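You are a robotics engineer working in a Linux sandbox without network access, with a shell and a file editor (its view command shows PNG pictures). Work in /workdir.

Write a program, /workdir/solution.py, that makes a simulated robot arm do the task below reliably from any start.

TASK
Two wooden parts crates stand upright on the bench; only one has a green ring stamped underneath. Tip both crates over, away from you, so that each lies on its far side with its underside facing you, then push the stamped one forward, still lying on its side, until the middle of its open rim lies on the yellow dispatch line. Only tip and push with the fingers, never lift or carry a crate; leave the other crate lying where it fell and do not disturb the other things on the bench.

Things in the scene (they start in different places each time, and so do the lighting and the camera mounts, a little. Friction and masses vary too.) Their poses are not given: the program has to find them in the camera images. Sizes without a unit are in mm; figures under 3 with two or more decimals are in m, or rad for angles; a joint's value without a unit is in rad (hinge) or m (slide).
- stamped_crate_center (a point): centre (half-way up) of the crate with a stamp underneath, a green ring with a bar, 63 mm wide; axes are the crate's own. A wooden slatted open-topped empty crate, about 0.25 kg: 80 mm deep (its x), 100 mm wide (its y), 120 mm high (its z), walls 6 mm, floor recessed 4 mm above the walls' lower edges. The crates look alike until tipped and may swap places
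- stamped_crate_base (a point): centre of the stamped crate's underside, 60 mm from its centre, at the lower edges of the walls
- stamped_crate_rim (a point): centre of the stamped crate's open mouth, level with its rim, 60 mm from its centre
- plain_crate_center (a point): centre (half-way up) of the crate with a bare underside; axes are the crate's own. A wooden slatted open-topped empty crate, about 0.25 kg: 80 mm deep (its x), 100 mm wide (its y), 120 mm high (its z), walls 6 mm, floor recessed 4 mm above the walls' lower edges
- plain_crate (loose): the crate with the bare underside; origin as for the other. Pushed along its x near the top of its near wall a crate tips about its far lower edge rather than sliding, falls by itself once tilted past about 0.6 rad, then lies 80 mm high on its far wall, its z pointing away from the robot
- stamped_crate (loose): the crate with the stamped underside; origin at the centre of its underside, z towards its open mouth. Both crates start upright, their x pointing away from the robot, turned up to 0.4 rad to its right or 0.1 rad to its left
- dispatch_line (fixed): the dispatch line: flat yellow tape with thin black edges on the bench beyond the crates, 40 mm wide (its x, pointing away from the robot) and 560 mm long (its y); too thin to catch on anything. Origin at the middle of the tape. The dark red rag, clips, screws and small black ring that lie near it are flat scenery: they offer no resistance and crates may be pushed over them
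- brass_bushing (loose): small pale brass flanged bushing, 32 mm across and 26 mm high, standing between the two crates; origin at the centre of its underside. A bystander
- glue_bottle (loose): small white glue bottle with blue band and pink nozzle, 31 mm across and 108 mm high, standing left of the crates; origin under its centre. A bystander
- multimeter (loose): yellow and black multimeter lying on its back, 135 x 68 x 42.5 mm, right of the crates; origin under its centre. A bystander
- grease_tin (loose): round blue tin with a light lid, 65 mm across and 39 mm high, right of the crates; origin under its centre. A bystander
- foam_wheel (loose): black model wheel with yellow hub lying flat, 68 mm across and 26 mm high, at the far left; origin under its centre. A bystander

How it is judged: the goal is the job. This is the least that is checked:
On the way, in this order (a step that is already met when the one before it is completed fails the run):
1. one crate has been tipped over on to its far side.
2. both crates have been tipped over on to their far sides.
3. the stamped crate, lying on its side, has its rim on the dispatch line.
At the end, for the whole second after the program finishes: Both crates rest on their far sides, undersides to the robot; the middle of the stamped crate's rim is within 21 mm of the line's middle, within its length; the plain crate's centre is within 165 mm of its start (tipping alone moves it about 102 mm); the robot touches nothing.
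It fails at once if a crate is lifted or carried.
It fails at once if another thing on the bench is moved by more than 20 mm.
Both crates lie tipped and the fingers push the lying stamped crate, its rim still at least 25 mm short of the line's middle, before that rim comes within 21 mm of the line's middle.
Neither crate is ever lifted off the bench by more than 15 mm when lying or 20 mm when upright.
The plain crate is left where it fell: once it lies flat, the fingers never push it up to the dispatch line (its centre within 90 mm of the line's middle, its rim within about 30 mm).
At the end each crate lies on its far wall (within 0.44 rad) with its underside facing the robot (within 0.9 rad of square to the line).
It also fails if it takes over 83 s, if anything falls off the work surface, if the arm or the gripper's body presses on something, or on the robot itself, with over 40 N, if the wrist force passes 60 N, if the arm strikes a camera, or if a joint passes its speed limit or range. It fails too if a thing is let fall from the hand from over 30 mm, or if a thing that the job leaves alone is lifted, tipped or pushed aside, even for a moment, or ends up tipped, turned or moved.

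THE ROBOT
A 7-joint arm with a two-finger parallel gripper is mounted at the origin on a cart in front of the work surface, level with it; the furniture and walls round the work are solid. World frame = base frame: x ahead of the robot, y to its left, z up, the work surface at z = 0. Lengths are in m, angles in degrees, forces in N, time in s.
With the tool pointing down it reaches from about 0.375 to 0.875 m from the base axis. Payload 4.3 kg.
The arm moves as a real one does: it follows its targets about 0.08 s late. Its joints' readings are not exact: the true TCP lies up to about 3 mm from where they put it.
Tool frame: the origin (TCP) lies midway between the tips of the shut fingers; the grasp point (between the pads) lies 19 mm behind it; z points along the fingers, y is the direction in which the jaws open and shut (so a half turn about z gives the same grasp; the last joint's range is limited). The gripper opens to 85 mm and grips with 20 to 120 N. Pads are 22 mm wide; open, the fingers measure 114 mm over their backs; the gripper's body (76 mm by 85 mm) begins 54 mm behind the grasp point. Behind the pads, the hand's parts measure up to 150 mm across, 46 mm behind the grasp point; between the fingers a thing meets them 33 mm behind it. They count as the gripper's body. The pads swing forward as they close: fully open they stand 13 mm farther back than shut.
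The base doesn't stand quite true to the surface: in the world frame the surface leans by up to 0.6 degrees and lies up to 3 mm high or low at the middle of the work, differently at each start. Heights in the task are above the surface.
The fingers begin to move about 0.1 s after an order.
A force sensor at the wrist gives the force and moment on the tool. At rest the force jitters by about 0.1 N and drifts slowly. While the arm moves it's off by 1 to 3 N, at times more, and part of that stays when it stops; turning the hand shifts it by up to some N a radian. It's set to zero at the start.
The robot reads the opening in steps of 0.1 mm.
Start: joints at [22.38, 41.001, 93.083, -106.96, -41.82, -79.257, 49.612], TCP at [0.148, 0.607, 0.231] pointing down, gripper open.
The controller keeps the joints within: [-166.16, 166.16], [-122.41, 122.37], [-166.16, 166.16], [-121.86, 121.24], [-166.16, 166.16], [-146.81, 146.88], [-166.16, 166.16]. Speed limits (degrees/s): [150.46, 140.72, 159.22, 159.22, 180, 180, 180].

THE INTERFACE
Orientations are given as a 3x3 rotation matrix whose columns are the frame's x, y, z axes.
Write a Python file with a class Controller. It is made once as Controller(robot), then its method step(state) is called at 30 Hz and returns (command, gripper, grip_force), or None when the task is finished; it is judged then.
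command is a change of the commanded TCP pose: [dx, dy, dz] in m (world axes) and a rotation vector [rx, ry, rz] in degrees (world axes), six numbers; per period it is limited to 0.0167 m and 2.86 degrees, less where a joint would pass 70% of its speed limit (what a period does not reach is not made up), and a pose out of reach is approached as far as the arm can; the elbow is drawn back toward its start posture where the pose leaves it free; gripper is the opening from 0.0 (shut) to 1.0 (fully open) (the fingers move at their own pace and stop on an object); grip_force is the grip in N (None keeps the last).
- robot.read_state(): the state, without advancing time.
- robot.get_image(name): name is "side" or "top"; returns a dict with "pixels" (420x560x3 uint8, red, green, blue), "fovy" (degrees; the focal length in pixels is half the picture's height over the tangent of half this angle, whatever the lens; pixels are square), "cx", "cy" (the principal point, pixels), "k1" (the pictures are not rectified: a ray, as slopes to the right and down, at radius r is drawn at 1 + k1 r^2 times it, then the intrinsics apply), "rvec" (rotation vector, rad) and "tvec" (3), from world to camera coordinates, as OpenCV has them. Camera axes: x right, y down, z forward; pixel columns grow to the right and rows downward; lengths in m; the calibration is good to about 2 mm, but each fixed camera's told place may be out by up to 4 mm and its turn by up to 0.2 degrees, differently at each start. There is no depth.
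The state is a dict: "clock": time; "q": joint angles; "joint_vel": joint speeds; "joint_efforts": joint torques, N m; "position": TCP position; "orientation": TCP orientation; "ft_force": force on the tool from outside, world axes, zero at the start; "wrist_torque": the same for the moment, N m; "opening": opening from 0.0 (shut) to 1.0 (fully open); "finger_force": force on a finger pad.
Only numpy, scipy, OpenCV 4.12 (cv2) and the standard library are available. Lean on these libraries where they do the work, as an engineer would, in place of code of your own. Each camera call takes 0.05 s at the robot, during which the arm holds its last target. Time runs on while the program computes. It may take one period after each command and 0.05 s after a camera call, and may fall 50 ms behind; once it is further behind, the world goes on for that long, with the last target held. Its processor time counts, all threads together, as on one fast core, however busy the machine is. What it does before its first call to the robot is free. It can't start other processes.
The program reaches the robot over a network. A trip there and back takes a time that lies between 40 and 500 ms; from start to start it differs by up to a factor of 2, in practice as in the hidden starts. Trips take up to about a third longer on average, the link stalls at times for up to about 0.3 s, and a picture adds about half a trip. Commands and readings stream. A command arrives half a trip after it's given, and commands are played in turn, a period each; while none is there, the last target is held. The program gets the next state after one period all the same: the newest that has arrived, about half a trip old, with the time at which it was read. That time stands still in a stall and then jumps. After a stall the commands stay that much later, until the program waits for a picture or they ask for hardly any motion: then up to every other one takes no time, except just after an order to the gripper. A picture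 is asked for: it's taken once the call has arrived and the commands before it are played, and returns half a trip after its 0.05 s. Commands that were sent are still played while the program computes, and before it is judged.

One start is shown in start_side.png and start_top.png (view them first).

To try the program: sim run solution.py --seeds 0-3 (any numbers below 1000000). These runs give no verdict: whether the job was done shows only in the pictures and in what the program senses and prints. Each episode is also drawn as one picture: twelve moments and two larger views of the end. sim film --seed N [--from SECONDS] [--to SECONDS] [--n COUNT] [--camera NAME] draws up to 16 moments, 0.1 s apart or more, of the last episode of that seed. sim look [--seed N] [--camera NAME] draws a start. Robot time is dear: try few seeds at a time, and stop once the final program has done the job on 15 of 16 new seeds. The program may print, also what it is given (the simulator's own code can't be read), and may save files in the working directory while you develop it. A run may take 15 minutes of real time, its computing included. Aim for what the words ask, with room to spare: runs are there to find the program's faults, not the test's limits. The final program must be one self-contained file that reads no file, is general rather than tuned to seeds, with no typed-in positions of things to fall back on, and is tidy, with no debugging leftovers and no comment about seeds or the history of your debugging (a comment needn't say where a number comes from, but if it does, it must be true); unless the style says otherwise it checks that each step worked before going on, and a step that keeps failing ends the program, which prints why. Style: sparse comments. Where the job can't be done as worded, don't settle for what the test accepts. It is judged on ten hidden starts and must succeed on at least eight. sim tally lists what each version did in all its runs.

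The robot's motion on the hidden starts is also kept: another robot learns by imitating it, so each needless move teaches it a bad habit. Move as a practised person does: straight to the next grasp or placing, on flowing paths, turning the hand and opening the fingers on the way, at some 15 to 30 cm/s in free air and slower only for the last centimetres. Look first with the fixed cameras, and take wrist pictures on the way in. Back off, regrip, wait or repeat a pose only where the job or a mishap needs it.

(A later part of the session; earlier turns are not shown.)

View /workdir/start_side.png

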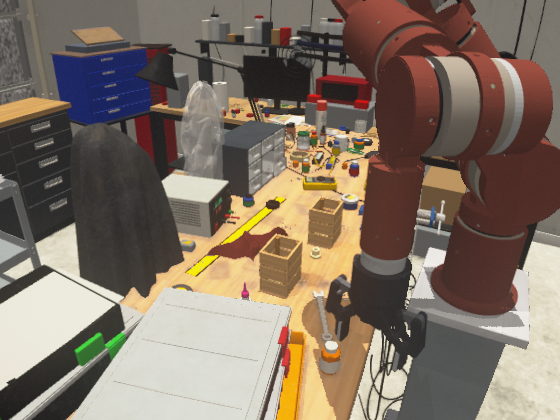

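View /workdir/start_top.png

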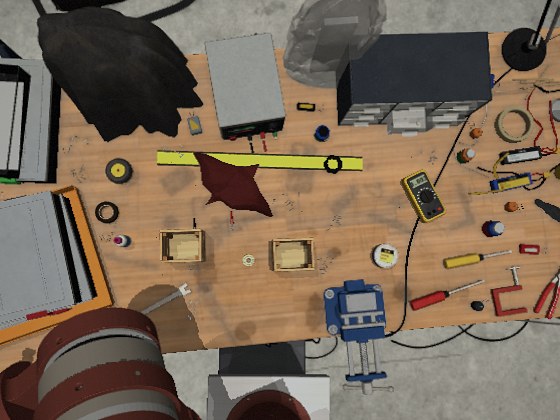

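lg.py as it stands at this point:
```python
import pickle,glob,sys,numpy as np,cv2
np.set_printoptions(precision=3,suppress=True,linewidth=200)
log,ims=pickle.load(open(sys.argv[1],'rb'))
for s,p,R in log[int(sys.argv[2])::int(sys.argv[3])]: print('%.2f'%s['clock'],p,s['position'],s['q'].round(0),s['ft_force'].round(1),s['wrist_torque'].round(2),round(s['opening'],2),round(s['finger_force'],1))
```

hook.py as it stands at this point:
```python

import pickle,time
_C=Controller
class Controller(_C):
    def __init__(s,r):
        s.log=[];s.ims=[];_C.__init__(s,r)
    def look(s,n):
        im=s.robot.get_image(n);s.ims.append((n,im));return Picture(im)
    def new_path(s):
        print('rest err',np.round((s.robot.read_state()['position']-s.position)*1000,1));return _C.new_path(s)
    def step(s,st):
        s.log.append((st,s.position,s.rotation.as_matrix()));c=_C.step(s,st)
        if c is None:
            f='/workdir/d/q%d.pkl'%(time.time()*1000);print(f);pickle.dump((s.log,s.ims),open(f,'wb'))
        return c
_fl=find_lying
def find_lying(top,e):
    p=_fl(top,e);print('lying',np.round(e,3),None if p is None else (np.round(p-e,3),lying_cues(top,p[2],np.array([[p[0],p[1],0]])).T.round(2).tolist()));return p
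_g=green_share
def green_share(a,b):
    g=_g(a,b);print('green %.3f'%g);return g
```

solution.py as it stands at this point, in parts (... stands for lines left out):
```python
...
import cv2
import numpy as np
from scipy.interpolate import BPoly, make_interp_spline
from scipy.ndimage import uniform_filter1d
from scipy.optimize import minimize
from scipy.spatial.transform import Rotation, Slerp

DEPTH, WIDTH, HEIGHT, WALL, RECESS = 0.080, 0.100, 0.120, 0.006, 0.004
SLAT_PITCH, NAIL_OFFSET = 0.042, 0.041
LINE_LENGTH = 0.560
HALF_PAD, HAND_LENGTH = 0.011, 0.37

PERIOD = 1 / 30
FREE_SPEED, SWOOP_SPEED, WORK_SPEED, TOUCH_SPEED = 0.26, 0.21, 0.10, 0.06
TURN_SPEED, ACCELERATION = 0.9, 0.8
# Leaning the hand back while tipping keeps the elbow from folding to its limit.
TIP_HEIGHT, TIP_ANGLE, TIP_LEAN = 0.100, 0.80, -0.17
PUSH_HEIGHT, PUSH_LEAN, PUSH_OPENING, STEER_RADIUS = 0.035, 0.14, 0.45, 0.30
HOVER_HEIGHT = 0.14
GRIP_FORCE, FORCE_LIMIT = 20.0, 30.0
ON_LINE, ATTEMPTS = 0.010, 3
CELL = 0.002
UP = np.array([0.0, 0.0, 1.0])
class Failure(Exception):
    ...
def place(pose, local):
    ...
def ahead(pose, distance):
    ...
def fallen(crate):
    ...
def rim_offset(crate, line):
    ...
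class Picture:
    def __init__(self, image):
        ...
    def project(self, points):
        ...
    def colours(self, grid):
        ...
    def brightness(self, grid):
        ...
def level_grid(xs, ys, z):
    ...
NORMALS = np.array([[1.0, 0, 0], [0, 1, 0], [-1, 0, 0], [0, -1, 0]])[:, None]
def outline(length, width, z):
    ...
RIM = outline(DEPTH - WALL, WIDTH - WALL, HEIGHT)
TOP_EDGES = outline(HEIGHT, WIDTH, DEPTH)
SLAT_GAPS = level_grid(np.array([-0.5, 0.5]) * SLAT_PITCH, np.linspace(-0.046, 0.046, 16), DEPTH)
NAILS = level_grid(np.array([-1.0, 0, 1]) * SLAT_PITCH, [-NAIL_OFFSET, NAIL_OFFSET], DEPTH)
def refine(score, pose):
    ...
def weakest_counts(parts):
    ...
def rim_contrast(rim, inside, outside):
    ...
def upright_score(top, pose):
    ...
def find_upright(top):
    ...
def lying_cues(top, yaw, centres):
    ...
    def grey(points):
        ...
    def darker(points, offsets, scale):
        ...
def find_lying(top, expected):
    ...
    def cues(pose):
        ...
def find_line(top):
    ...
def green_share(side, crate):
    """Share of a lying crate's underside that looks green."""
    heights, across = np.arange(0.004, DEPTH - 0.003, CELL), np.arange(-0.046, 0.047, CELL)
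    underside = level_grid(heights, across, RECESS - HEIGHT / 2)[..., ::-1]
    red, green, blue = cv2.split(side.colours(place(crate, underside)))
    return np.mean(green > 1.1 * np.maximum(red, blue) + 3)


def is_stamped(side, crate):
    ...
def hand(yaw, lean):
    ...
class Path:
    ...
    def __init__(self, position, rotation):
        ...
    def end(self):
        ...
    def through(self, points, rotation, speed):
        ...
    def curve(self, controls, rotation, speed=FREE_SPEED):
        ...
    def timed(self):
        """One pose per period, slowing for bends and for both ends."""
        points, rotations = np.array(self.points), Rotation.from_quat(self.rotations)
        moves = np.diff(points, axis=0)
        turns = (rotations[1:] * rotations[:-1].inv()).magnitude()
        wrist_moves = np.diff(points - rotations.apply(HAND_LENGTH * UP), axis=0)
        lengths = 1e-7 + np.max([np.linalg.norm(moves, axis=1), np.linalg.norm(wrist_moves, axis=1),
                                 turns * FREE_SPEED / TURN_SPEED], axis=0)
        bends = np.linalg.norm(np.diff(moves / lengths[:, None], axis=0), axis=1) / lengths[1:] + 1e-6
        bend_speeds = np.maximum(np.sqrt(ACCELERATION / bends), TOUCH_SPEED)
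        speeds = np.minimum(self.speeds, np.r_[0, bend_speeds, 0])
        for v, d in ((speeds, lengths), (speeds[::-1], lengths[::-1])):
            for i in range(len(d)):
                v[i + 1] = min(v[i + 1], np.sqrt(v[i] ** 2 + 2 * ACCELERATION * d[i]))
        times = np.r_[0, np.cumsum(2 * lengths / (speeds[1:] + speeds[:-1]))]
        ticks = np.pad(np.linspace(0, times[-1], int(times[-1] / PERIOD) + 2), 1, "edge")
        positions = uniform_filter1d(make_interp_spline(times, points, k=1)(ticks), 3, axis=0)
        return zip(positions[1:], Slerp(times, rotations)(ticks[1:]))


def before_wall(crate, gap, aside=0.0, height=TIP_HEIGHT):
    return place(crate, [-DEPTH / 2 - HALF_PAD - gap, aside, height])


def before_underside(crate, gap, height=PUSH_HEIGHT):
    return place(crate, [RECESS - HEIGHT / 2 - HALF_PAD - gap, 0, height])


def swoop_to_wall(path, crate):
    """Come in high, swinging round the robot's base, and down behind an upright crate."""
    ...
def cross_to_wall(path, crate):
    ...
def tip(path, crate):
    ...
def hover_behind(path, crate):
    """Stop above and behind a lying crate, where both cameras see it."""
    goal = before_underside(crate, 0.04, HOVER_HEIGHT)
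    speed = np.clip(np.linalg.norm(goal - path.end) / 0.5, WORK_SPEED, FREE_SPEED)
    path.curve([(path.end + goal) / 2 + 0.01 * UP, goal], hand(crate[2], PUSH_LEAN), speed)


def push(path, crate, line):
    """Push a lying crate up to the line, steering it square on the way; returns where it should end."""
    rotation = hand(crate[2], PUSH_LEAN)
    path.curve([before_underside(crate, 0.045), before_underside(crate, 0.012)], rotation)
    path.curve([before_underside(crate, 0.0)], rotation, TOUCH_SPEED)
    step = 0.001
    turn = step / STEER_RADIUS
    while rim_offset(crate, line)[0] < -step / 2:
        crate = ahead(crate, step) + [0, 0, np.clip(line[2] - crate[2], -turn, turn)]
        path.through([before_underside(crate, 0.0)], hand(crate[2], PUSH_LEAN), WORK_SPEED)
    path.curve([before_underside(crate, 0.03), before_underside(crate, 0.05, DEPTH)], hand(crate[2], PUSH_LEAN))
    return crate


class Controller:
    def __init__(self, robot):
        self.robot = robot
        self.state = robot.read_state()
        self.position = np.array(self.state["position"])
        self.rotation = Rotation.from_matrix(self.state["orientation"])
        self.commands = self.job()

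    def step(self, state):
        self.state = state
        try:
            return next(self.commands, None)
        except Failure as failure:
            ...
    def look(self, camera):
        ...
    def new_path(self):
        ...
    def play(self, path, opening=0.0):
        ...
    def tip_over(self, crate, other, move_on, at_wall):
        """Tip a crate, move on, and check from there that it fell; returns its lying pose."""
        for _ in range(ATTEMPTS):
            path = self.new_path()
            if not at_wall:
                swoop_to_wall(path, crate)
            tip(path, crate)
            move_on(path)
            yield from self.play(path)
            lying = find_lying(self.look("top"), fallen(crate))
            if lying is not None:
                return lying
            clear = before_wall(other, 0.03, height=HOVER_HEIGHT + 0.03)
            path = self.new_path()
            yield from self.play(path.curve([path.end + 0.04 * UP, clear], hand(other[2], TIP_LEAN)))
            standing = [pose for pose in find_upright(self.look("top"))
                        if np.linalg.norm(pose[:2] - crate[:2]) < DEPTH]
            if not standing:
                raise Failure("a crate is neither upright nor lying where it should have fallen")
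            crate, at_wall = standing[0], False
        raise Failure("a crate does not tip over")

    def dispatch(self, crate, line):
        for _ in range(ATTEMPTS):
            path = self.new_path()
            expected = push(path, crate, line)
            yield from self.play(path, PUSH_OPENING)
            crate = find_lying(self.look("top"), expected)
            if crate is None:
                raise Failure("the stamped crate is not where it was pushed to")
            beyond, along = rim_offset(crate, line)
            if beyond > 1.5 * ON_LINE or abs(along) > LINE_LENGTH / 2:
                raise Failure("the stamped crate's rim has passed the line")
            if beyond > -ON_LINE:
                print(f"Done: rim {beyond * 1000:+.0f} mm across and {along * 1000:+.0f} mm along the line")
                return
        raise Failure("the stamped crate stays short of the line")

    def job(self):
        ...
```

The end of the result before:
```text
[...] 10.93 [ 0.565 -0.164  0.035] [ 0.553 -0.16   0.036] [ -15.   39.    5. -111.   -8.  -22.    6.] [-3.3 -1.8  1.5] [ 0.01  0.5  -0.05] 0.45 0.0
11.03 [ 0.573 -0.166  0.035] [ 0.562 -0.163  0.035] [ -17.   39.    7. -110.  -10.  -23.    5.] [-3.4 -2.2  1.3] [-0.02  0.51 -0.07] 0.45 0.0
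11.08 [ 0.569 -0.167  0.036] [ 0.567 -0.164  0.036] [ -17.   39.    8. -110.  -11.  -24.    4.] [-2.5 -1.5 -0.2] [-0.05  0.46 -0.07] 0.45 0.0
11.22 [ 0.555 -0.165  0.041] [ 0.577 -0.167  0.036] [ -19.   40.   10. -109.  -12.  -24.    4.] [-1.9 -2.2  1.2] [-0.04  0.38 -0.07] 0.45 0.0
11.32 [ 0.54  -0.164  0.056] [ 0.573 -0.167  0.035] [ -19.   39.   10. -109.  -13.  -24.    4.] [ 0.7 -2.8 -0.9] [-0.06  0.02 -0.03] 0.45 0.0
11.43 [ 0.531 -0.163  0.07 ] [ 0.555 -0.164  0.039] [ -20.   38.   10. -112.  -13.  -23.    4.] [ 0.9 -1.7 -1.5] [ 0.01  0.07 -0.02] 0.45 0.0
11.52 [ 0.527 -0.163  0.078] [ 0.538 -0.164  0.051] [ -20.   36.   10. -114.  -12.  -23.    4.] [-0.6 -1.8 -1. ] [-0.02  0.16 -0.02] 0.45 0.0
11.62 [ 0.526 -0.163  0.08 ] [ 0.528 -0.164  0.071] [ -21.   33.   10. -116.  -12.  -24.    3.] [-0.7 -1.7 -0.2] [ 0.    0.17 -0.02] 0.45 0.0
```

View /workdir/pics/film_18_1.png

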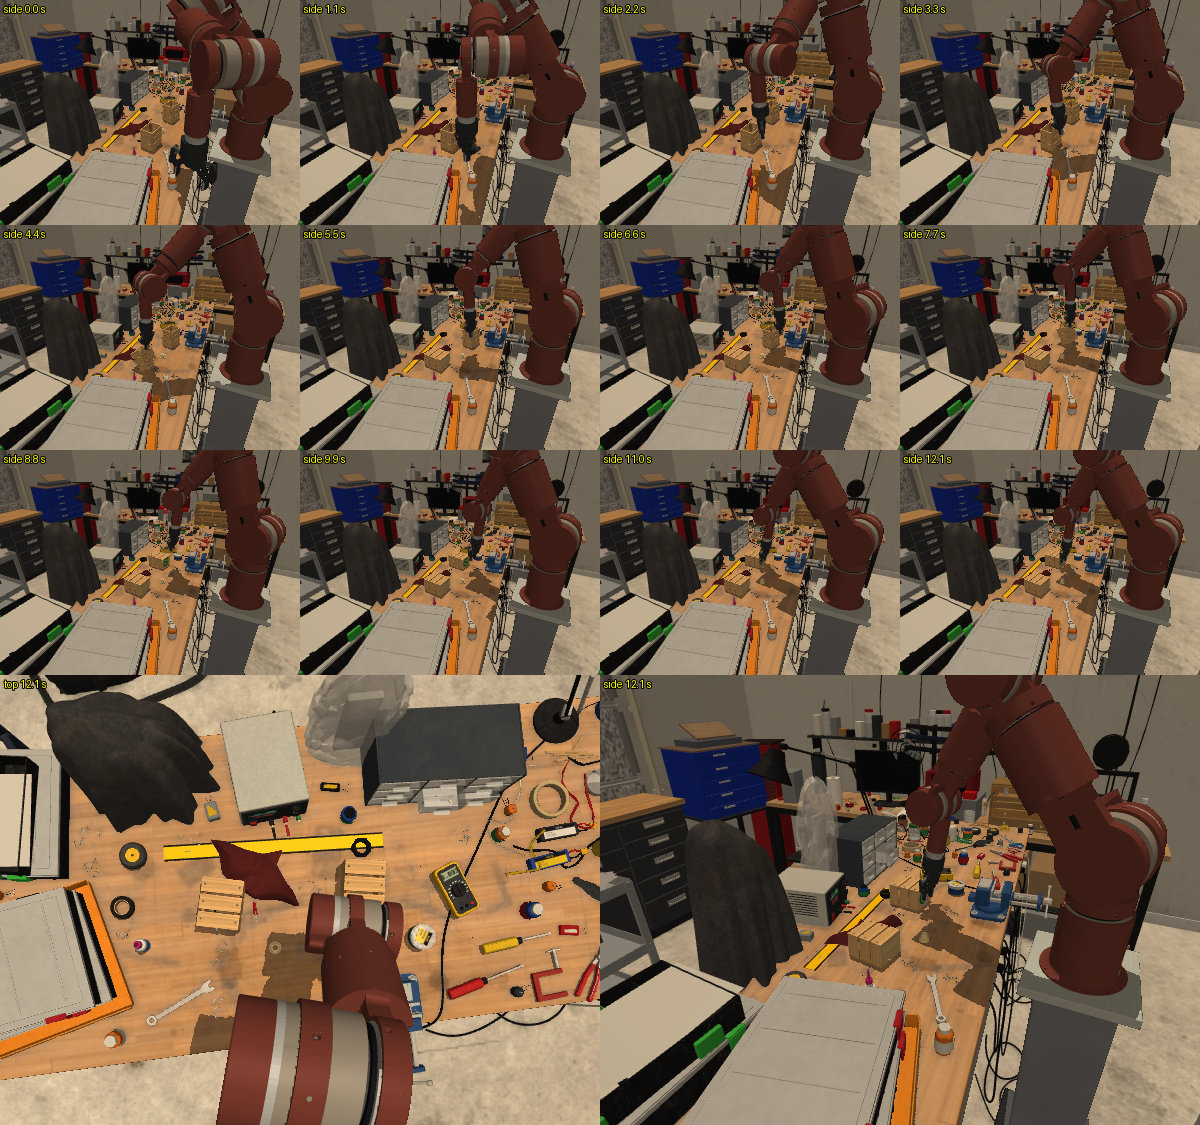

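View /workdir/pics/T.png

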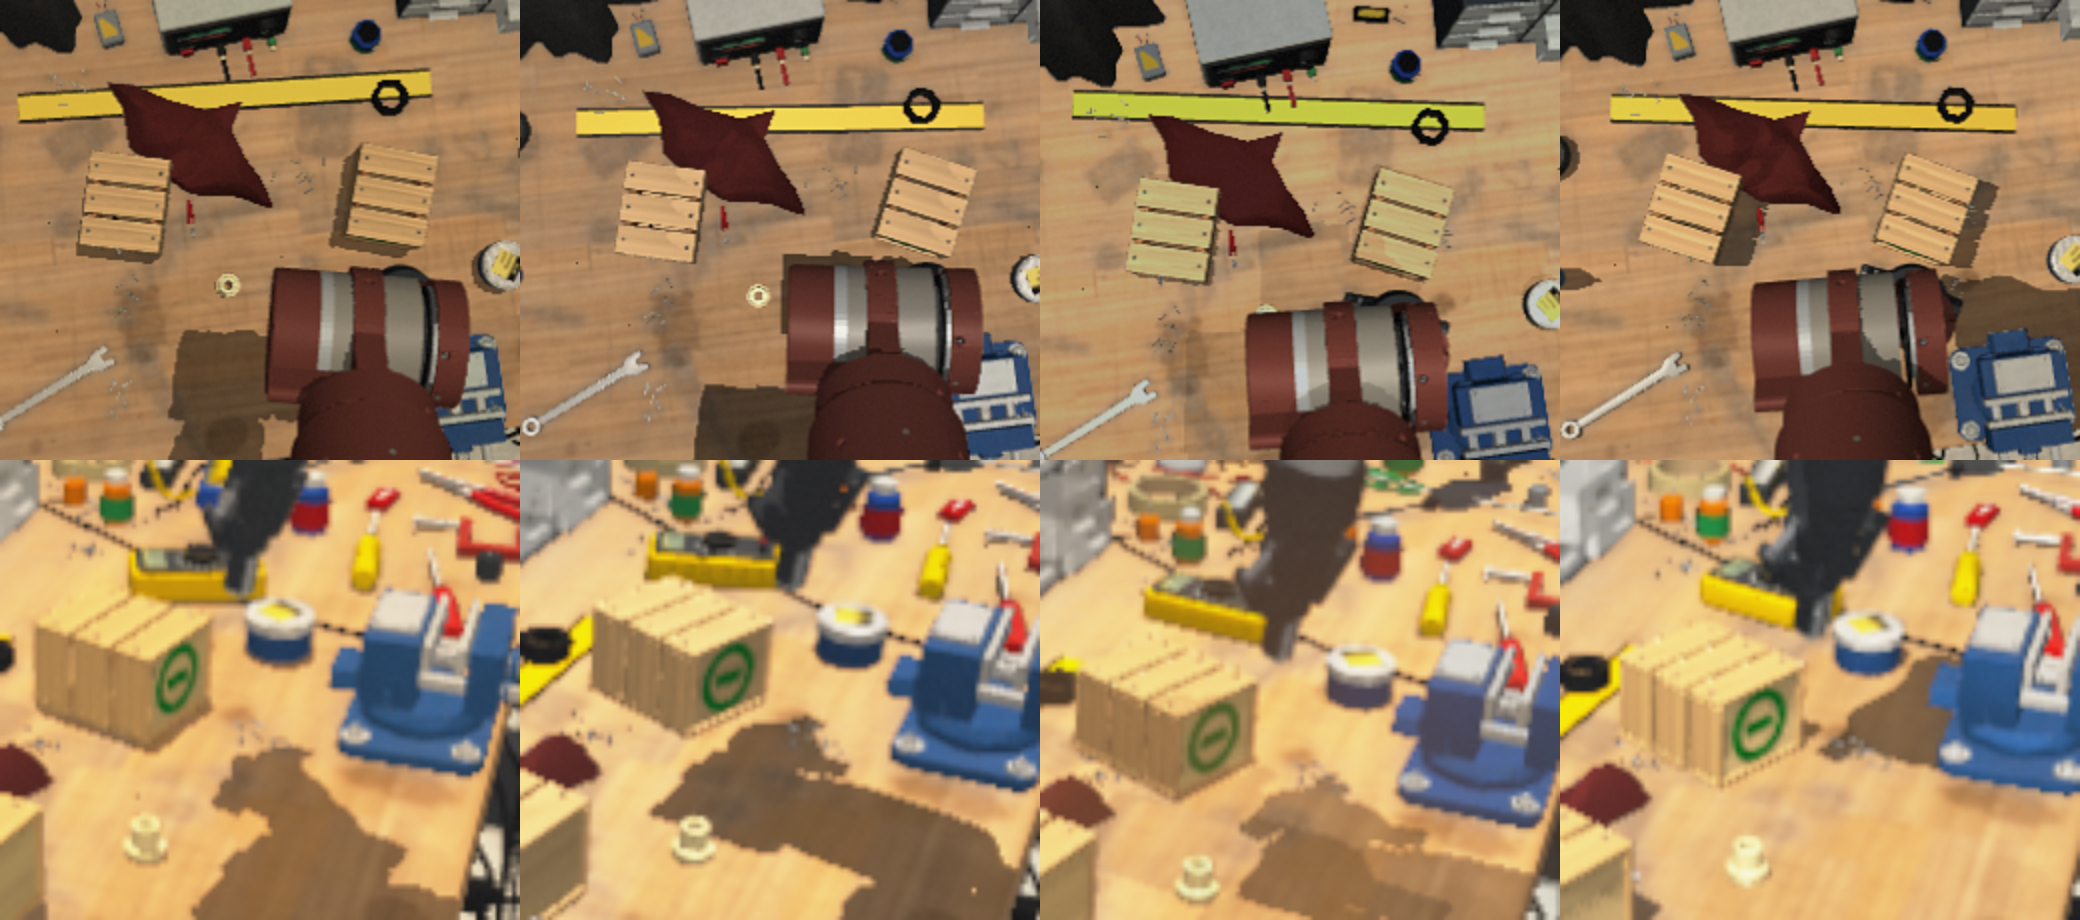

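```bash
cd /workdir; python3 - <<'E'
s=open('solution.py').read()
def rep(a,b):
    global s
    assert a in s,a
    s=s.replace(a,b)
rep("FREE_SPEED, SWOOP_SPEED, WORK_SPEED, TOUCH_SPEED = 0.26, 0.21, 0.10, 0.06","FREE_SPEED, SWOOP_SPEED, DESCENT_SPEED = 0.26, 0.21, 0.15\nWORK_SPEED, TOUCH_SPEED = 0.09, 0.06")
rep("TURN_SPEED, ACCELERATION = 0.9, 0.8","TURN_SPEED, ACCELERATION, SMOOTHING = 0.9, 0.7, 7")
rep('''        bend_speeds = np.maximum(np.sqrt(ACCELERATION / bends), TOUCH_SPEED)
''','''        onward = (moves[1:] * moves[:-1]).sum(1) >= 0
        bend_speeds = np.maximum(np.sqrt(ACCELERATION / bends), TOUCH_SPEED) * onward
''')
rep('''        ticks = np.pad(np.linspace(0, times[-1], int(times[-1] / PERIOD) + 2), 1, "edge")
        positions = uniform_filter1d(make_interp_spline(times, points, k=1)(ticks), 3, axis=0)
        return zip(positions[1:], Slerp(times, rotations)(ticks[1:]))''','''        ticks = np.pad(np.linspace(0, times[-1], int(times[-1] / PERIOD) + 2), SMOOTHING // 2, "edge")
        positions = uniform_filter1d(make_interp_spline(times, points, k=1)(ticks), SMOOTHING, axis=0)
        ticks = uniform_filter1d(ticks, SMOOTHING).clip(0, times[-1])
        return zip(positions[1:], Slerp(times, rotations)(ticks[1:]))''')
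rep("slowing for bends and for both ends","slowing for bends, reversals and both ends")
a=s.index('def push(');b=s.index('class Controller')
s=s[:a]+'''def push(path, crate, line):
    """Push a lying crate up to the line, steering it square on the way; returns where it should end."""
    def fingers(pushed):
        # Fingers that sink while pushing wedge the crate against the bench, so they rise a little.
        return before_underside(crate, 0.0, PUSH_HEIGHT + 0.003 * np.tanh(pushed / 0.02) + 0.015 * pushed)

    rotation = hand(crate[2], PUSH_LEAN)
    low = PUSH_HEIGHT - 0.002
    path.curve([before_underside(crate, 0.045, low), before_underside(crate, 0.016, low)], rotation, DESCENT_SPEED)
    path.curve([fingers(0.0)], rotation, TOUCH_SPEED)
    step, pushed = 0.001, 0.0
    turn = step / STEER_RADIUS
    while rim_offset(crate, line)[0] < -step / 2:
        crate = ahead(crate, step) + [0, 0, np.clip(line[2] - crate[2], -turn, turn)]
        pushed += step
        path.through([fingers(pushed)], hand(crate[2], PUSH_LEAN), WORK_SPEED)
    away = [before_underside(crate, 0.03, path.end[2]), before_underside(crate, 0.045, DEPTH)]
    path.curve(away, hand(crate[2], PUSH_LEAN))
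    return crate


'''+s[b:]
rep("def before_underside(crate, gap, height=PUSH_HEIGHT)","def before_underside(crate, gap, height)")
rep('''        for _ in range(ATTEMPTS):
            path = self.new_path()
            expected = push(path, crate, line)''','''        aim = line
        for _ in range(ATTEMPTS):
            path = self.new_path()
            expected = push(path, crate, aim)''')
rep('''                return
        raise Failure("the stamped crate stays''','''                return
            aim = ahead(aim, min(-beyond, ON_LINE))
        raise Failure("the stamped crate stays''')
rep('''    """Share of a lying crate's underside that looks green."""''','''    """Share of a lying crate's underside that is darker and greener than its wood."""''')
rep('''    red, green, blue = cv2.split(side.colours(place(crate, underside)))
    return np.mean(green > 1.1 * np.maximum(red, blue) + 3)''','''    red, green, blue = cv2.split(side.colours(place(crate, underside)) + 1)
    greener = green / red > 1.15 * np.percentile(green / red, 30)
    return np.mean(greener & (green > 1.15 * blue) & (red < 0.85 * np.percentile(red, 70)))''')
rep("> 0.04\n","> 0.06\n")
open('solution.py','w').write(s)
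E
cat > t3.py <<'E'
from solution import *
import pickle,glob
for f in sorted(glob.glob('d/q*.pkl')):
    log,ims=pickle.load(open(f,'rb'));I=[Picture(i) for n,i in ims]
    L,R=find_upright(I[0]);l=find_lying(I[1],fallen(L));r=find_lying(I[3],fallen(R))
    print(f,round(l[2],2),round(green_share(I[2],l),3),round(r[2],2),round(green_share(I[4],r),3) if ims[4][0]=='side' else '-')
E
python3 t3.py; sed -i 's/\.T\.round(2)\.tolist()/.T.round(2)/' hook.py; cat solution.py hook.py > dev.py; sim run dev.py --seeds 1-3
```

```text
d/q1799215269112.pkl -0.13 0.0 -0.2 0.417
d/q1799215271363.pkl -0.15 0.0 -0.32 0.407
d/q1799215273414.pkl -0.17 0.0 -0.31 0.323
d/q1799215273893.pkl -0.33 0.0 -0.38 0.378
seed 1: ran (14.91 s, 0.05 s of it while the program computed)
  peaks (forces smoothed over 0.04 s; joint_speed as a share of its limit): {'wrist_N': 5.45, 'joint_speed': 0.52}
  printed:
    rest err [ 0. -0.  0.]
    lying [ 0.569  0.194 -0.137] (array([-0.   ,  0.   ,  0.003]), array([[0.97, 0.98, 0.85]], dtype=float32))
    green 0.000
    rest err [0.2 1.1 0.7]
    lying [ 0.572 -0.146 -0.188] (array([ 0.   , -0.   , -0.013]), array([[0.98, 0.98, 0.78]], dtype=float32))
    green 0.419
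    The stamp is on the right crate
    rest err [0.4 2.4 0.4]
    lying [ 0.669 -0.151  0.051] (array([-0.002,  0.001, -0.011]), array([[0.98, 0.89, 0.72]], dtype=float32))
    Done: rim -2 mm across and -212 mm along the line
    /workdir/d/q1799215383752.pkl
seed 2: ran (14.67 s, 0.05 s of it while the program computed)
  peaks (forces smoothed over 0.04 s; joint_speed as a share of its limit): {'wrist_N': 5.21, 'joint_speed': 0.38}
  printed:
    rest err [ 0.1 -0.   0. ]
    lying [ 0.575  0.2   -0.324] (array([ 0.003, -0.002, -0.005]), array([[0.92, 0.98, 0.85]], dtype=float32))
    green 0.000
    rest err [1.1 1.1 1.1]
    lying [ 0.567 -0.108 -0.367] (array([ 0.001, -0.002, -0.013]), array([[0.81, 0.98, 0.84]], dtype=float32))
    green 0.374
    The stamp is on the right crate
    rest err [0.2 1.4 0.3]
    lying [ 0.644 -0.129 -0.12 ] (array([ 0.001, -0.001, -0.002]), array([[0.98, 0.99, 0.96]], dtype=float32))
    Done: rim +0 mm across and -171 mm along the line
    /workdir/d/q1799215383887.pkl
seed 3: ran (14.5 s)
  peaks (forces smoothed over 0.04 s; joint_speed as a share of its limit): {'wrist_N': 4.44, 'joint_speed': 0.54}
  printed:
    rest err [0.1 0.  0. ]
    lying [ 0.565  0.186 -0.137] (array([ 0.002, -0.   , -0.006]), array([[0.7 , 0.99, 0.86]], dtype=float32))
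    green 0.000
    rest err [-0.3  1.   0.7]
    lying [ 0.574 -0.158 -0.314] (array([ 0.002, -0.001, -0.004]), array([[0.99, 0.98, 0.87]], dtype=float32))
    green 0.404
    The stamp is on the right crate
    rest err [0.5 2.6 0.4]
    lying [ 0.642 -0.173 -0.091] (array([-0.001,  0.001,  0.008]), array([[0.99, 0.99, 0.81]], dtype=float32))
    Done: rim -1 mm across and -205 mm along the line
    /workdir/d/q1799215382039.pkl
seed 1 drawn, picture: /workdir/pics/film_21_1.png
seed 2 drawn, picture: /workdir/pics/film_21_2.png
seed 3 drawn, picture: /workdir/pics/film_21_3.png
3 run
```

```bash
cd /workdir; python3 lg.py d/q1799215383752.pkl 0 4; sim film --seed 1 --from 3.2 --to 6.2 --n 12 --camera side
```

View /workdir/pics/film_21_1.png

```text
0.00 [0.148 0.607 0.231] [0.148 0.607 0.231] [  22.   41.   93. -107.  -42.  -79.   50.] [0. 0. 0.] [ 0.   -0.01  0.  ] 1.0 0.0
0.30 [0.15  0.606 0.231] [0.148 0.607 0.231] [  22.   41.   93. -107.  -42.  -79.   50.] [-0.1  0.   0. ] [-0.01  0.    0.  ] 1.0 0.0
0.42 [0.159 0.602 0.231] [0.149 0.607 0.231] [  22.   41.   93. -107.  -42.  -79.   50.] [-0.5  0.5  0.1] [0.01 0.04 0.01] 0.87 0.0
0.55 [0.175 0.593 0.23 ] [0.155 0.605 0.232] [  22.   41.   93. -107.  -42.  -79.   50.] [-0.3  0.8  0.4] [ 0.    0.02 -0.01] 0.66 0.0
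0.70 [0.196 0.579 0.229] [0.172 0.596 0.232] [  19.   40.   93. -107.  -41.  -79.   50.] [-0.5  0.3 -0.9] [ 0.02  0.03 -0.  ] 0.39 0.0
0.83 [0.217 0.563 0.226] [0.195 0.582 0.23 ] [  16.   40.   93. -108.  -40.  -78.   51.] [-1.  -0.1  0.2] [ 0.01 -0.    0.  ] 0.14 0.0
0.97 [0.236 0.544 0.223] [0.217 0.565 0.228] [  13.   39.   93. -109.  -39.  -77.   52.] [-0.1  0.1 -0. ] [ 0.   -0.02  0.  ] 0.0 0.0
1.10 [0.253 0.524 0.219] [0.237 0.546 0.225] [  10.   38.   93. -111.  -38.  -76.   54.] [-1.7 -0.3 -0.2] [ 0.   -0.03  0.  ] 0.0 0.0
1.23 [0.269 0.503 0.214] [0.253 0.527 0.221] [   7.   37.   93. -112.  -37.  -74.   55.] [-1.8 -0.3  0.2] [ 0.02 -0.03  0.01] 0.0 0.0
1.36 [0.283 0.482 0.209] [0.27  0.506 0.216] [   4.   36.   93. -114.  -35.  -73.   56.] [-1.1 -0.3  0.5] [ 0.02 -0.04  0.02] 0.0 0.0
1.47 [0.296 0.459 0.203] [0.282 0.488 0.212] [   1.   35.   93. -115.  -35.  -71.   57.] [-1.2  0.1 -0.6] [ 0.   -0.04  0.01] 0.0 0.0
1.62 [0.307 0.436 0.197] [0.296 0.463 0.206] [  -2.   34.   93. -118.  -33.  -69.   58.] [-2.3 -0.3 -0.5] [-0.01 -0.05 -0.  ] 0.0 0.0
1.76 [0.318 0.413 0.19 ] [0.305 0.444 0.201] [  -5.   33.   93. -119.  -32.  -67.   59.] [-3.1 -0.6  0.2] [ 0.04 -0.02  0.01] 0.0 0.0
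1.90 [0.327 0.389 0.183] [0.315 0.42  0.193] [  -7.   31.   90. -121.  -30.  -64.   58.] [-2.  -0.5  0.9] [ 0.   -0.04  0.01] 0.0 0.0
2.02 [0.336 0.365 0.175] [0.326 0.396 0.185] [  -6.   27.   83. -122.  -25.  -60.   54.] [-3.1 -0.5 -0.6] [ 0.03 -0.04  0.  ] 0.0 0.0
2.16 [0.344 0.342 0.167] [0.341 0.367 0.18 ] [  -3.   23.   72. -122.  -21.  -56.   49.] [-2.3 -0.5 -0.4] [-0.02 -0.06  0.01] 0.0 0.0
2.30 [0.352 0.319 0.158] [0.348 0.343 0.173] [   0.   21.   63. -122.  -18.  -53.   46.] [-2.9 -0.1  0.5] [ 0.   -0.05  0.  ] 0.0 0.0
2.42 [0.359 0.296 0.149] [0.354 0.323 0.163] [   3.   21.   56. -122.  -16.  -52.   45.] [-4.1 -0.9  0. ] [ 0.01 -0.03 -0.  ] 0.0 0.0
2.57 [0.366 0.274 0.14 ] [0.362 0.299 0.154] [   5.   21.   50. -122.  -14.  -50.   43.] [-4.  -0.2 -0.5] [-0.   -0.05 -0.01] 0.0 0.0
2.69 [0.374 0.253 0.129] [0.369 0.278 0.146] [   6.   21.   45. -122.  -13.  -49.   43.] [-4.4 -0.6  1. ] [-0.01 -0.05 -0.01] 0.0 0.0
2.83 [0.383 0.236 0.119] [0.376 0.257 0.136] [   6.   22.   41. -122.  -12.  -47.   44.] [-4.9 -0.4  1. ] [-0.01 -0.07 -0.01] 0.0 0.0
2.96 [0.391 0.224 0.11 ] [0.382 0.239 0.125] [   5.   23.   38. -122.  -12.  -46.   46.] [-6.1 -0.4  0.6] [-0.01 -0.07 -0.03] 0.0 0.0
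3.09 [0.398 0.218 0.103] [0.387 0.224 0.114] [   4.   25.   37. -122.  -12.  -46.   48.] [-6.   0.1 -0.9] [-0.03 -0.05 -0.01] 0.0 0.0
3.23 [0.405 0.216 0.1  ] [0.393 0.215 0.105] [   4.   26.   35. -121.  -12.  -45.   51.] [-5.1  0.4 -0.2] [-0.05 -0.08 -0.02] 0.0 0.0
3.36 [0.412 0.215 0.1  ] [0.402 0.215 0.101] [   4.   27.   34. -120.  -12.  -45.   53.] [-6.7  0.5  0.2] [-0.03 -0.08 -0.02] 0.0 0.0
3.49 [0.42  0.214 0.102] [0.41  0.218 0.101] [   3.   28.   34. -119.  -12.  -45.   53.] [-5.9  0.9 -0.2] [ 0.02 -0.07 -0.04] 0.0 0.0
3.62 [0.429 0.213 0.107] [0.418 0.215 0.102] [   3.   28.   34. -117.  -12.  -46.   52.] [-5.8  0.3 -0.4] [-0.03 -0.08 -0.03] 0.0 0.0
3.77 [0.44  0.211 0.113] [0.427 0.215 0.105] [   3.   28.   34. -117.  -13.  -47.   52.] [-7.4  0.8  0.3] [-0.12  0.19 -0.01] -0.0 0.7
3.89 [0.45  0.21  0.118] [0.435 0.213 0.11 ] [   3.   28.   34. -116.  -14.  -47.   52.] [-7.2  0.8  0.1] [ 0.03  0.05 -0.03] 0.0 0.3
4.03 [0.461 0.208 0.122] [0.447 0.211 0.118] [   3.   27.   34. -116.  -14.  -47.   52.] [-7.8  1.  -0.2] [ 0.01  0.06 -0.03] 0.0 0.2
4.17 [0.473 0.207 0.125] [0.46  0.209 0.123] [   3.   27.   34. -115.  -15.  -47.   53.] [-7.   1.   0.5] [ 0.    0.06 -0.03] 0.0 0.3
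4.29 [0.485 0.205 0.127] [0.47  0.207 0.126] [   3.   27.   33. -114.  -16.  -47.   53.] [-6.7  1.4  0.5] [ 0.05  0.06 -0.04] 0.0 0.2
4.42 [0.497 0.204 0.128] [0.481 0.204 0.129] [   3.   27.   33. -114.  -17.  -47.   53.] [-6.9 -0.1  0.8] [ 0.01  0.05 -0.04] 0.0 0.1
4.55 [0.508 0.202 0.128] [0.494 0.202 0.13 ] [   3.   27.   32. -113.  -18.  -46.   53.] [-5.7  1.1  0.9] [ 0.    0.02 -0.03] 0.0 0.1
4.69 [0.513 0.201 0.127] [0.506 0.201 0.129] [   3.   28.   32. -112.  -19.  -46.   54.] [-6.   0.2 -0.3] [-0.    0.   -0.02] 0.0 0.0
4.83 [0.51  0.196 0.129] [0.513 0.2   0.127] [   3.   28.   32. -112.  -21.  -45.   54.] [-6.2  1.1 -0.1] [ 0.02  0.01 -0.03] 0.0 0.0
4.97 [0.499 0.181 0.133] [0.514 0.199 0.128] [   3.   28.   32. -112.  -21.  -45.   54.] [-6.2  0.6 -0.2] [ 0.03  0.   -0.04] 0.0 0.0
5.10 [0.484 0.156 0.136] [0.506 0.19  0.132] [   1.   27.   32. -113.  -19.  -45.   52.] [-5.7  2.5 -0.1] [ 0.08 -0.02 -0.02] 0.0 0.0
5.22 [0.469 0.126 0.138] [0.49  0.168 0.136] [  -1.   25.   33. -115.  -17.  -46.   49.] [-6.3  1.7  0.3] [ 0.01  0.02 -0.03] 0.0 0.0
5.37 [0.455 0.094 0.137] [0.474 0.137 0.14 ] [  -4.   23.   32. -118.  -15.  -46.   45.] [-6.7  1.   0.4] [ 0.01  0.   -0.02] 0.0 0.0
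5.49 [0.443 0.061 0.134] [0.46  0.105 0.14 ] [  -6.   22.   31. -119.  -13.  -46.   41.] [-6.1  1.   0.4] [-0.01 -0.01 -0.03] 0.0 0.0
5.62 [0.433 0.029 0.13 ] [0.448 0.074 0.137] [  -8.   22.   28. -120.  -11.  -45.   36.] [-6.8  1.5  0.3] [-0.01 -0.   -0.03] 0.0 0.0
5.77 [ 0.423 -0.004  0.125] [0.436 0.037 0.134] [  -9.   22.   24. -121.   -9.  -45.   30.] [-6.5  1.3  0.1] [-0.01 -0.03 -0.03] 0.0 0.0
5.89 [ 0.415 -0.037  0.119] [0.427 0.006 0.131] [ -11.   22.   21. -121.   -8.  -45.   25.] [-6.5  1.1 -0.1] [-0.01 -0.05 -0.03] 0.0 0.0
6.03 [ 0.408 -0.068  0.112] [ 0.419 -0.027  0.125] [ -13.   23.   19. -121.   -8.  -45.   21.] [-5.9  0.6  0.7] [-0.02 -0.05 -0.03] 0.0 0.0
6.16 [ 0.403 -0.094  0.105] [ 0.41  -0.057  0.117] [ -17.   24.   18. -121.   -8.  -45.   17.] [-5.6  1.2 -0. ] [-0.02 -0.05 -0.03] 0.0 0.0
6.29 [ 0.4   -0.108  0.102] [ 0.4   -0.085  0.109] [ -20.   25.   18. -121.   -9.  -45.   14.] [-6.   0.2  0.3] [-0.06 -0.06 -0.01] 0.0 0.0
6.43 [ 0.4   -0.112  0.1  ] [ 0.397 -0.105  0.103] [ -22.   26.   17. -120.   -9.  -44.   13.] [-5.9  0.9  0.4] [-0.06 -0.05 -0.03] 0.0 0.0
6.88 [ 0.4   -0.113  0.1  ] [ 0.4   -0.112  0.101] [ -22.   27.   17. -120.  -10.  -44.   12.] [-5.9  1.3  0.6] [-0.02 -0.08 -0.03] 0.0 0.0
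7.02 [ 0.403 -0.114  0.1  ] [ 0.4   -0.113  0.101] [ -22.   27.   17. -120.  -10.  -44.   12.] [-5.8  1.1  0.8] [-0.01 -0.08 -0.03] 0.0 0.0
7.14 [ 0.411 -0.115  0.1  ] [ 0.403 -0.113  0.101] [ -22.   27.   17. -120.  -10.  -44.   12.] [-6.7  1.3  0.7] [-0.01 -0.04 -0.03] 0.0 0.0
7.29 [ 0.418 -0.117  0.1  ] [ 0.411 -0.116  0.101] [ -22.   28.   17. -118.  -10.  -45.   12.] [-6.5  0.2  0.5] [-0.03 -0.06 -0.03] 0.0 0.0
7.42 [ 0.426 -0.118  0.102] [ 0.418 -0.117  0.1  ] [ -22.   28.   17. -117.  -10.  -46.   12.] [-6.4  0.7  0.3] [-0.03 -0.08 -0.03] 0.0 0.0
7.55 [ 0.436 -0.12   0.108] [ 0.426 -0.118  0.101] [ -23.   29.   17. -116.  -10.  -46.   12.] [-6.6  0.5  0. ] [-0.02 -0.04 -0.03] 0.0 0.2
7.69 [ 0.446 -0.122  0.114] [ 0.434 -0.119  0.105] [ -23.   28.   18. -116.  -10.  -47.   12.] [-7.2  0.8 -0.3] [ 0.03  0.05 -0.04] 0.0 0.3
7.82 [ 0.456 -0.124  0.119] [ 0.443 -0.122  0.113] [ -23.   28.   18. -115.  -10.  -47.   12.] [-7.9  1.1  1. ] [ 0.01  0.09 -0.03] 0.0 0.4
7.95 [ 0.467 -0.126  0.123] [ 0.455 -0.124  0.12 ] [ -23.   27.   18. -114.  -11.  -47.   12.] [-6.1  1.   0.8] [ 0.    0.05 -0.04] 0.0 0.2
8.09 [ 0.479 -0.128  0.126] [ 0.466 -0.126  0.124] [ -23.   27.   18. -113.  -11.  -46.   12.] [-7.7  1.2  2. ] [ 0.03  0.18 -0.04] 0.0 0.7
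8.22 [ 0.49  -0.13   0.127] [ 0.477 -0.128  0.126] [ -23.   27.   18. -113.  -11.  -46.   12.] [-7.1  1.5  0.7] [-0.01  0.12 -0.04] 0.0 0.6
8.35 [ 0.502 -0.133  0.128] [ 0.489 -0.13   0.129] [ -23.   27.   18. -112.  -11.  -45.   13.] [-7.6  0.9  0.2] [-0.    0.06 -0.04] 0.0 0.1
8.48 [ 0.512 -0.135  0.128] [ 0.5   -0.132  0.13 ] [ -23.   27.   19. -112.  -12.  -45.   13.] [-6.5  1.2  0.2] [-0.    0.03 -0.03] 0.0 0.1
8.62 [ 0.517 -0.136  0.127] [ 0.511 -0.134  0.129] [ -24.   28.   19. -111.  -13.  -44.   14.] [-6.6  1.5 -0.4] [-0.    0.02 -0.04] 0.0 0.0
8.75 [ 0.515 -0.135  0.129] [ 0.517 -0.135  0.127] [ -24.   28.   20. -111.  -14.  -43.   14.] [-6.6  1.  -0.2] [-0.    0.03 -0.04] 0.0 0.0
8.88 [ 0.508 -0.134  0.133] [ 0.52  -0.135  0.128] [ -25.   28.   21. -111.  -14.  -43.   15.] [-6.3  0.6  0. ] [-0.01 -0.   -0.04] 0.0 0.0
9.02 [ 0.502 -0.133  0.136] [ 0.514 -0.134  0.131] [ -25.   26.   21. -113.  -14.  -41.   15.] [-6.6  0.5 -0.9] [ 0.01  0.03 -0.04] 0.0 0.0
9.15 [ 0.495 -0.131  0.138] [ 0.502 -0.134  0.136] [ -25.   24.   20. -116.  -14.  -39.   14.] [-7.   0.9  0.5] [ 0.    0.09 -0.04] 0.0 0.0
9.28 [ 0.488 -0.13   0.14 ] [ 0.496 -0.134  0.14 ] [ -24.   23.   19. -118.  -13.  -37.   14.] [-6.8  1.3  0. ] [ 0.01  0.07 -0.04] 0.0 0.0
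9.43 [ 0.481 -0.129  0.14 ] [ 0.489 -0.131  0.141] [ -23.   22.   18. -119.  -12.  -35.   13.] [-7.   1.1 -0.4] [ 0.02  0.07 -0.04] 0.0 0.0
9.55 [ 0.474 -0.127  0.14 ] [ 0.482 -0.129  0.141] [ -21.   22.   15. -120.  -11.  -33.   12.] [-6.8  1.6 -0.1] [ 0.03  0.1  -0.03] 0.0 0.0
9.69 [ 0.469 -0.126  0.14 ] [ 0.474 -0.128  0.141] [ -17.   21.   10. -121.   -8.  -31.    9.] [-6.5  1.3 -0.1] [ 0.02  0.11 -0.03] 0.0 0.0
9.82 [ 0.467 -0.126  0.14 ] [ 0.469 -0.128  0.142] [ -14.   21.    6. -121.   -5.  -30.    7.] [-7.2  1.  -0. ] [ 0.02  0.13 -0.04] 0.0 0.0
10.27 [ 0.467 -0.126  0.139] [ 0.467 -0.125  0.14 ] [ -13.   22.    5. -121.   -4.  -29.    5.] [-6.9  0.7 -0.5] [ 0.02  0.11 -0.05] 0.0 0.0
10.39 [ 0.467 -0.126  0.132] [ 0.467 -0.125  0.139] [ -13.   22.    5. -121.   -4.  -29.    5.] [-7.1  1.2 -0.2] [ 0.04  0.11 -0.05] 0.1 0.0
10.53 [ 0.467 -0.126  0.116] [ 0.468 -0.127  0.135] [ -12.   22.    4. -121.   -3.  -28.    5.] [-7.4  0.7  0.2] [ 0.02  0.12 -0.05] 0.33 0.0
10.66 [ 0.467 -0.126  0.096] [ 0.468 -0.128  0.121] [ -11.   24.    2. -121.   -2.  -26.    4.] [-7.5  0.6  0.2] [ 0.03  0.11 -0.04] 0.45 0.0
10.79 [ 0.469 -0.126  0.077] [ 0.467 -0.128  0.1  ] [  -9.   27.   -0. -121.   -0.  -23.    2.] [-7.6  1.9 -0.4] [ 0.02  0.12 -0.03] 0.45 0.0
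10.93 [ 0.472 -0.126  0.057] [ 0.468 -0.127  0.077] [  -8.   30.   -1. -121.    1.  -20.    1.] [-7.2  1.3  0.1] [ 0.02  0.13 -0.05] 0.45 0.0
11.06 [ 0.48  -0.128  0.041] [ 0.47  -0.127  0.059] [  -8.   33.   -2. -121.    1.  -18.    1.] [-8.   1.2  0.2] [ 0.03  0.1  -0.05] 0.45 0.0
11.20 [ 0.49  -0.13   0.034] [ 0.471 -0.128  0.039] [  -8.   35.   -2. -121.    1.  -16.    1.] [-8.3  1.1 -0.5] [ 0.02  0.17 -0.04] 0.45 0.0
11.33 [ 0.498 -0.131  0.034] [ 0.484 -0.128  0.03 ] [  -8.   37.   -1. -119.    1.  -16.    1.] [-7.8  2.2 -0.9] [ 0.03  0.16 -0.04] 0.45 0.0
11.46 [ 0.506 -0.133  0.035] [ 0.5   -0.13   0.033] [  -8.   37.   -1. -118.    1.  -17.    2.] [-6.4  1.  -0.2] [ 0.02  0.06 -0.03] 0.45 0.0
11.58 [ 0.516 -0.137  0.036] [ 0.506 -0.133  0.036] [  -8.   37.   -1. -117.    1.  -18.    2.] [-7.5  1.4 -0.5] [ 0.04  0.14 -0.03] 0.45 0.0
11.72 [ 0.526 -0.141  0.038] [ 0.515 -0.136  0.039] [  -9.   37.   -0. -116.   -0.  -19.    1.] [-7.6  0.4 -0.4] [ 0.03  0.28 -0.08] 0.45 0.6
11.86 [ 0.537 -0.145  0.038] [ 0.526 -0.14   0.039] [ -11.   38.    1. -114.   -1.  -20.   -1.] [-8.9  1.  -1. ] [ 0.03  0.41 -0.06] 0.45 0.6
11.99 [ 0.548 -0.148  0.039] [ 0.536 -0.144  0.039] [ -12.   38.    2. -113.   -2.  -21.   -2.] [-10.9   1.1   2.8] [ 0.17  0.81 -0.05] 0.45 1.8
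12.12 [ 0.559 -0.151  0.039] [ 0.546 -0.148  0.039] [ -14.   38.    4. -111.   -4.  -22.   -4.] [-10.3   0.8   1.6] [ 0.01  0.7  -0.09] 0.45 1.3
12.26 [ 0.57  -0.153  0.039] [ 0.557 -0.15   0.039] [ -15.   39.    5. -110.   -5.  -23.   -5.] [-8.2  0.8 -1.3] [-0.02  0.4  -0.08] 0.45 0.5
12.39 [ 0.581 -0.155  0.039] [ 0.569 -0.153  0.039] [ -17.   39.    7. -109.   -7.  -24.   -5.] [-7.6 -0.3 -1.5] [-0.02  0.41 -0.05] 0.45 0.6
12.53 [ 0.592 -0.155  0.039] [ 0.58  -0.155  0.04 ] [ -18.   39.   10. -108.  -10.  -26.   -6.] [-8.2 -0.2 -0.9] [-0.05  0.4  -0.05] 0.45 0.5
12.66 [ 0.6   -0.155  0.039] [ 0.591 -0.155  0.04 ] [ -19.   40.   11. -107.  -12.  -27.   -4.] [-8.   0.  -0.9] [-0.01  0.39 -0.02] 0.45 0.6
12.80 [ 0.598 -0.155  0.04 ] [ 0.601 -0.155  0.04 ] [ -20.   40.   13. -106.  -14.  -27.   -2.] [-7.4 -0.3 -1.1] [-0.06  0.4  -0.05] 0.45 0.7
12.93 [ 0.586 -0.155  0.045] [ 0.604 -0.154  0.04 ] [ -21.   40.   14. -106.  -16.  -27.   -0.] [-4.6  0.2 -0.1] [ 0.    0.03 -0.02] 0.45 0.0
13.06 [ 0.57  -0.156  0.058] [ 0.589 -0.154  0.041] [ -22.   39.   15. -109.  -17.  -27.    1.] [-6.   0.5 -1.2] [ 0.01  0.09 -0.01] 0.45 0.0
13.19 [ 0.561 -0.157  0.073] [ 0.569 -0.156  0.052] [ -24.   36.   16. -112.  -17.  -27.    1.] [-7.7  0.5 -0.7] [-0.01  0.19 -0.03] 0.45 0.0
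13.33 [ 0.558 -0.157  0.079] [ 0.561 -0.158  0.073] [ -25.   34.   17. -113.  -17.  -27.    0.] [-6.3  0.2 -0.1] [-0.02  0.16 -0.03] 0.45 0.0
picture: /workdir/pics/part_1_1.png
```

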